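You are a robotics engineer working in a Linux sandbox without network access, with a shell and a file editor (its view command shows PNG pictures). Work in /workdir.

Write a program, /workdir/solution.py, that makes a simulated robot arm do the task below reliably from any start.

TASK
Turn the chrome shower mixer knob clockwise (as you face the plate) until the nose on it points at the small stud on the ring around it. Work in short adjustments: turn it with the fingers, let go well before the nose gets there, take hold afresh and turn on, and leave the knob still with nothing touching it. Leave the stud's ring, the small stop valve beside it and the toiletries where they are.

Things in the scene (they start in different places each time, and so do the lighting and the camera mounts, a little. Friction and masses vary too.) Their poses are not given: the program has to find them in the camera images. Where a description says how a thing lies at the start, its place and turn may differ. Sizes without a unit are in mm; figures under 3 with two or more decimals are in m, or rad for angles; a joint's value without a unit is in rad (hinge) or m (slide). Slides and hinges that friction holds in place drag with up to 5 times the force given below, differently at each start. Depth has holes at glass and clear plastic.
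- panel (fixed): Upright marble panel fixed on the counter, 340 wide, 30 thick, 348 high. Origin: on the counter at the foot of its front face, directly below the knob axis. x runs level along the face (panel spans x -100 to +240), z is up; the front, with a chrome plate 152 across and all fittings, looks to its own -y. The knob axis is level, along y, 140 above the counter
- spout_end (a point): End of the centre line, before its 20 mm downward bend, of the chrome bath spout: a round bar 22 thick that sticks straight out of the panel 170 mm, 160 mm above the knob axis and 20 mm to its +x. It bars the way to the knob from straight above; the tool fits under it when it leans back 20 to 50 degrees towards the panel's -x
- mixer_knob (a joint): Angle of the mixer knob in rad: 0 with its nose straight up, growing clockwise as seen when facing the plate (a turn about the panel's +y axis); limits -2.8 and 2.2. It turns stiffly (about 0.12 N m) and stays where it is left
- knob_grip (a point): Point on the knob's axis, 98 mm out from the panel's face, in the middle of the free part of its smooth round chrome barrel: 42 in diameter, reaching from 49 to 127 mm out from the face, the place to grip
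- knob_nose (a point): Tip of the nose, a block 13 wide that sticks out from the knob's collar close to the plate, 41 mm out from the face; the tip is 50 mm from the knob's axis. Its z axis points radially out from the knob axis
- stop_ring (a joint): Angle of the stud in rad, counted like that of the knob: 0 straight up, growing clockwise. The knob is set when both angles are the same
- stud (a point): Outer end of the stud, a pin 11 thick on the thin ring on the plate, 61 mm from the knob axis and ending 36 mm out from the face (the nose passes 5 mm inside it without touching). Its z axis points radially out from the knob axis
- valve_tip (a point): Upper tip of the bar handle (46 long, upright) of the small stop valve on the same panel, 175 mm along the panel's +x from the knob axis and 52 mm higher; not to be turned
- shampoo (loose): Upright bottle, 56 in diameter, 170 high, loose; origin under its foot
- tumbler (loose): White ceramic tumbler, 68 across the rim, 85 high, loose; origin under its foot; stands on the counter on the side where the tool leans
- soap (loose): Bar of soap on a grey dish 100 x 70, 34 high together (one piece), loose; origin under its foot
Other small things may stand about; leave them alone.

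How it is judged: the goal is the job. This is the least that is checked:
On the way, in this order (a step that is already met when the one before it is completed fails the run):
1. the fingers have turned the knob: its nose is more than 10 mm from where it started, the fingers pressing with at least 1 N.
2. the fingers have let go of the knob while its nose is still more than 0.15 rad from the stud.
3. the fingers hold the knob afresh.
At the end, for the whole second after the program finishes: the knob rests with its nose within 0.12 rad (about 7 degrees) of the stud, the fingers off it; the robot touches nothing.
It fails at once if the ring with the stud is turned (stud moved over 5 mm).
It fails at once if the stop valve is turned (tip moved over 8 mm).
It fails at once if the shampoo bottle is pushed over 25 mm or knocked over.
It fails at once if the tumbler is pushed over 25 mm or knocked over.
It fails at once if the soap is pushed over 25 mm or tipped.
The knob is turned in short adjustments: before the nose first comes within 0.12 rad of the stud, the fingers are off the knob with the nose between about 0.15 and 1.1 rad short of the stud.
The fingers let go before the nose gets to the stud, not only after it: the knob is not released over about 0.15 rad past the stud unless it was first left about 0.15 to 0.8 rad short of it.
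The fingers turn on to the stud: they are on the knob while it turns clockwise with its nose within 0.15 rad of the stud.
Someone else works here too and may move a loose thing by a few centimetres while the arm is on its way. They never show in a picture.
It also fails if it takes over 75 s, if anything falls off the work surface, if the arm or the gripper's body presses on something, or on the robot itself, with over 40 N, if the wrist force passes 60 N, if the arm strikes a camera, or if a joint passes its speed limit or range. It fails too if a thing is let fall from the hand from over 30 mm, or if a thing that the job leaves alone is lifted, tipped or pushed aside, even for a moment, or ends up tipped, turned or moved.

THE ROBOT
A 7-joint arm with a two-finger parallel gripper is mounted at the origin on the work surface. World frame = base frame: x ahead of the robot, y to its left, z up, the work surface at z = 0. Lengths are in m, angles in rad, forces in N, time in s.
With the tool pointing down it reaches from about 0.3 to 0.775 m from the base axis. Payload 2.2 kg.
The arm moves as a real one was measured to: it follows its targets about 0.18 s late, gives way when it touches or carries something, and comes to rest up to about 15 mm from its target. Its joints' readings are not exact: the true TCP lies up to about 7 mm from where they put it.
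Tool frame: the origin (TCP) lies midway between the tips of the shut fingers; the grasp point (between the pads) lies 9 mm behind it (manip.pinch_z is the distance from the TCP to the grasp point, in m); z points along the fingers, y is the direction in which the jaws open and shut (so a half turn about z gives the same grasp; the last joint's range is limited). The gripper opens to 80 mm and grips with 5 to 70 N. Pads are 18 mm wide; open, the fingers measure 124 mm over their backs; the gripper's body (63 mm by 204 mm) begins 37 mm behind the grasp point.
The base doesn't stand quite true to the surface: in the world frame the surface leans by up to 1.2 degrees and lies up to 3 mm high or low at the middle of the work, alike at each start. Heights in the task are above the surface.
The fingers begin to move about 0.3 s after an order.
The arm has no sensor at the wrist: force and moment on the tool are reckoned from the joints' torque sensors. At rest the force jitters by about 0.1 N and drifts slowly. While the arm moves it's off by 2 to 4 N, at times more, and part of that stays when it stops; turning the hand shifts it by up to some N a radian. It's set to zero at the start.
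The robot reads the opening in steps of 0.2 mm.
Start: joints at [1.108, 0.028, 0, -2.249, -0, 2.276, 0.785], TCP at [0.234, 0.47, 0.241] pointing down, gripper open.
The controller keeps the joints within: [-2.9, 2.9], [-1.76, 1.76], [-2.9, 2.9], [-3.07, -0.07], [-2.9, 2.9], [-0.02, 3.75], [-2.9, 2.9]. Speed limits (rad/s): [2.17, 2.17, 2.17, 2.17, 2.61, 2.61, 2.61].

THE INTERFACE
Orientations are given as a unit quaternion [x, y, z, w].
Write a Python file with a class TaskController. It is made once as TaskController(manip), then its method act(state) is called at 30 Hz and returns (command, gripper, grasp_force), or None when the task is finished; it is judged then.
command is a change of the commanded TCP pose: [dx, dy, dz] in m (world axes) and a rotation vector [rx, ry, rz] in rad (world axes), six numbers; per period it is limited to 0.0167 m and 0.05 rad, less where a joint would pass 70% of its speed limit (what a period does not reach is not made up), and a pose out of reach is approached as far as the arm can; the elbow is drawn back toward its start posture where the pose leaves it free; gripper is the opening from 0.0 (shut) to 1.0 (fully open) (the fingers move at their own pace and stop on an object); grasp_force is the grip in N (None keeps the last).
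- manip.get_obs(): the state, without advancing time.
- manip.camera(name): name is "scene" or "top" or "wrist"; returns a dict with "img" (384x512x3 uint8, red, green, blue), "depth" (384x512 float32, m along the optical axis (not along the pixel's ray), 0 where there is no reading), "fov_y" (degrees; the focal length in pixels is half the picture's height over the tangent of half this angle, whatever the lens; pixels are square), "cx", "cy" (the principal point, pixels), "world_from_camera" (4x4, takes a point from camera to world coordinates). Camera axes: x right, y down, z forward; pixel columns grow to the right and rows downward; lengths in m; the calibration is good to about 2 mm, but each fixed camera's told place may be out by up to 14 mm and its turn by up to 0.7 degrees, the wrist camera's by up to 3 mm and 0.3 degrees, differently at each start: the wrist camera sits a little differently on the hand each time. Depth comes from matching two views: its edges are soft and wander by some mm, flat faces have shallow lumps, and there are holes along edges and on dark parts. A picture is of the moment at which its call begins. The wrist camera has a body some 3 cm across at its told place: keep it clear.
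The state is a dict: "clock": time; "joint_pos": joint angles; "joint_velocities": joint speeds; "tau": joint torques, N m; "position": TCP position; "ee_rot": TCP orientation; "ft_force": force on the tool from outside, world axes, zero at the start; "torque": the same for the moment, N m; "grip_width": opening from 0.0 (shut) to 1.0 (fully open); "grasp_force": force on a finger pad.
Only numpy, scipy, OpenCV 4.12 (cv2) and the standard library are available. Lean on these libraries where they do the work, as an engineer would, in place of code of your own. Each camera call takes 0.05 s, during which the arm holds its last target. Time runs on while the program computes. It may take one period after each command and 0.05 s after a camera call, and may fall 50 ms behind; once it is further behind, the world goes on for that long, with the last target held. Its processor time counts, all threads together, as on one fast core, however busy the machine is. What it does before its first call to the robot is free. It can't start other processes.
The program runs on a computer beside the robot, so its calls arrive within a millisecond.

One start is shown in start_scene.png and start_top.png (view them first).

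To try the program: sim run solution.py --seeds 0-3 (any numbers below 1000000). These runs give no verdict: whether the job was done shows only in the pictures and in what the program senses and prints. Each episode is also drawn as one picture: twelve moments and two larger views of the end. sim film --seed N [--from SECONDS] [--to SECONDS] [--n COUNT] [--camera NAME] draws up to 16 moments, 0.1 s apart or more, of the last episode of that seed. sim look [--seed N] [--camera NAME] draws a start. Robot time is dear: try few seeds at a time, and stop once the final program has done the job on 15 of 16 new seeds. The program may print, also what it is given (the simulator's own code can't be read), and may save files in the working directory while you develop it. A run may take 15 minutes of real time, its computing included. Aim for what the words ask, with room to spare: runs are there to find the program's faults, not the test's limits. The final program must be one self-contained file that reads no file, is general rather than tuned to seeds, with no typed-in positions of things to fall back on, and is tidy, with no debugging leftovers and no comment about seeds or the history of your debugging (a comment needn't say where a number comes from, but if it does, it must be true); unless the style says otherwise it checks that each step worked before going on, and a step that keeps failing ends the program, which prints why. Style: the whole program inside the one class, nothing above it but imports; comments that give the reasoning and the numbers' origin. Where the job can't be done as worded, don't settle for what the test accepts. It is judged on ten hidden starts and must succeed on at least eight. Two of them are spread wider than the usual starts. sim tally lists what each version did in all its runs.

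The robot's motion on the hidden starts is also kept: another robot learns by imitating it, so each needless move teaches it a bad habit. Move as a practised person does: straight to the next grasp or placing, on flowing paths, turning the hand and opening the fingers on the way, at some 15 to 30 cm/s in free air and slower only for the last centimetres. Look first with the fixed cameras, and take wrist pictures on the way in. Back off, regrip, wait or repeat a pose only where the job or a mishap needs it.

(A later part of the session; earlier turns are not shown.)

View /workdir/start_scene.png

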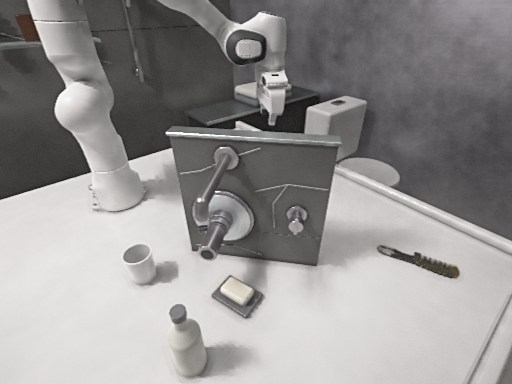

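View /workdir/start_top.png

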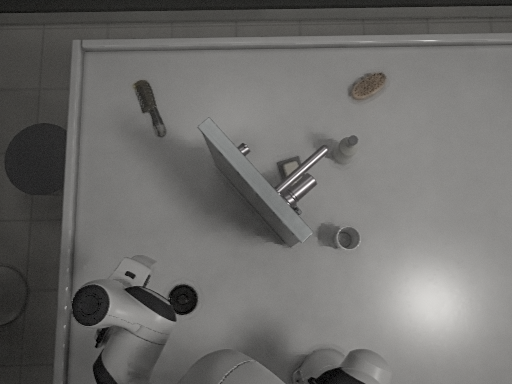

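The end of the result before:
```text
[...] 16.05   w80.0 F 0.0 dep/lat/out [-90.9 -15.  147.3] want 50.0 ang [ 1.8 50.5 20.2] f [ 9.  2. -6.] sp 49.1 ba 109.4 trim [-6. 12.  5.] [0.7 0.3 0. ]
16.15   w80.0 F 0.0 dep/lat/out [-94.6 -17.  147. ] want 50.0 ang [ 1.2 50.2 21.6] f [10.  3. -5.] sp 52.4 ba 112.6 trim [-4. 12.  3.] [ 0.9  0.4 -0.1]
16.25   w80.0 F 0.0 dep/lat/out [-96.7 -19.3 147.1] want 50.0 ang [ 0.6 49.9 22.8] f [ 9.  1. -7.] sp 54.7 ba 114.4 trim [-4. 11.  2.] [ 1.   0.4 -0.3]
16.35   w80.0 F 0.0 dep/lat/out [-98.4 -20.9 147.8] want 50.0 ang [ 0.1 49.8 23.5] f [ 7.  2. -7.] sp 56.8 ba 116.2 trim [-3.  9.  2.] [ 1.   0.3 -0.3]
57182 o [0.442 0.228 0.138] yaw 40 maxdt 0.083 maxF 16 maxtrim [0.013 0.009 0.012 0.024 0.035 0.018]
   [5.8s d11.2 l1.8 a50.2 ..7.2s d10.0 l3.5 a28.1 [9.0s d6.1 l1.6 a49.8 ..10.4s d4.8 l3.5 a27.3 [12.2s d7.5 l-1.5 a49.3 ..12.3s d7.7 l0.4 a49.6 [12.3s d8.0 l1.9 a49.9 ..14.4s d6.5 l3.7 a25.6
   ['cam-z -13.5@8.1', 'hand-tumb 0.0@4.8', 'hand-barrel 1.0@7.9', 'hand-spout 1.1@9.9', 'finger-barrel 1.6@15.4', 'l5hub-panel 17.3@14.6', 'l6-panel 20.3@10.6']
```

View /workdir/pics/film_24_0.png

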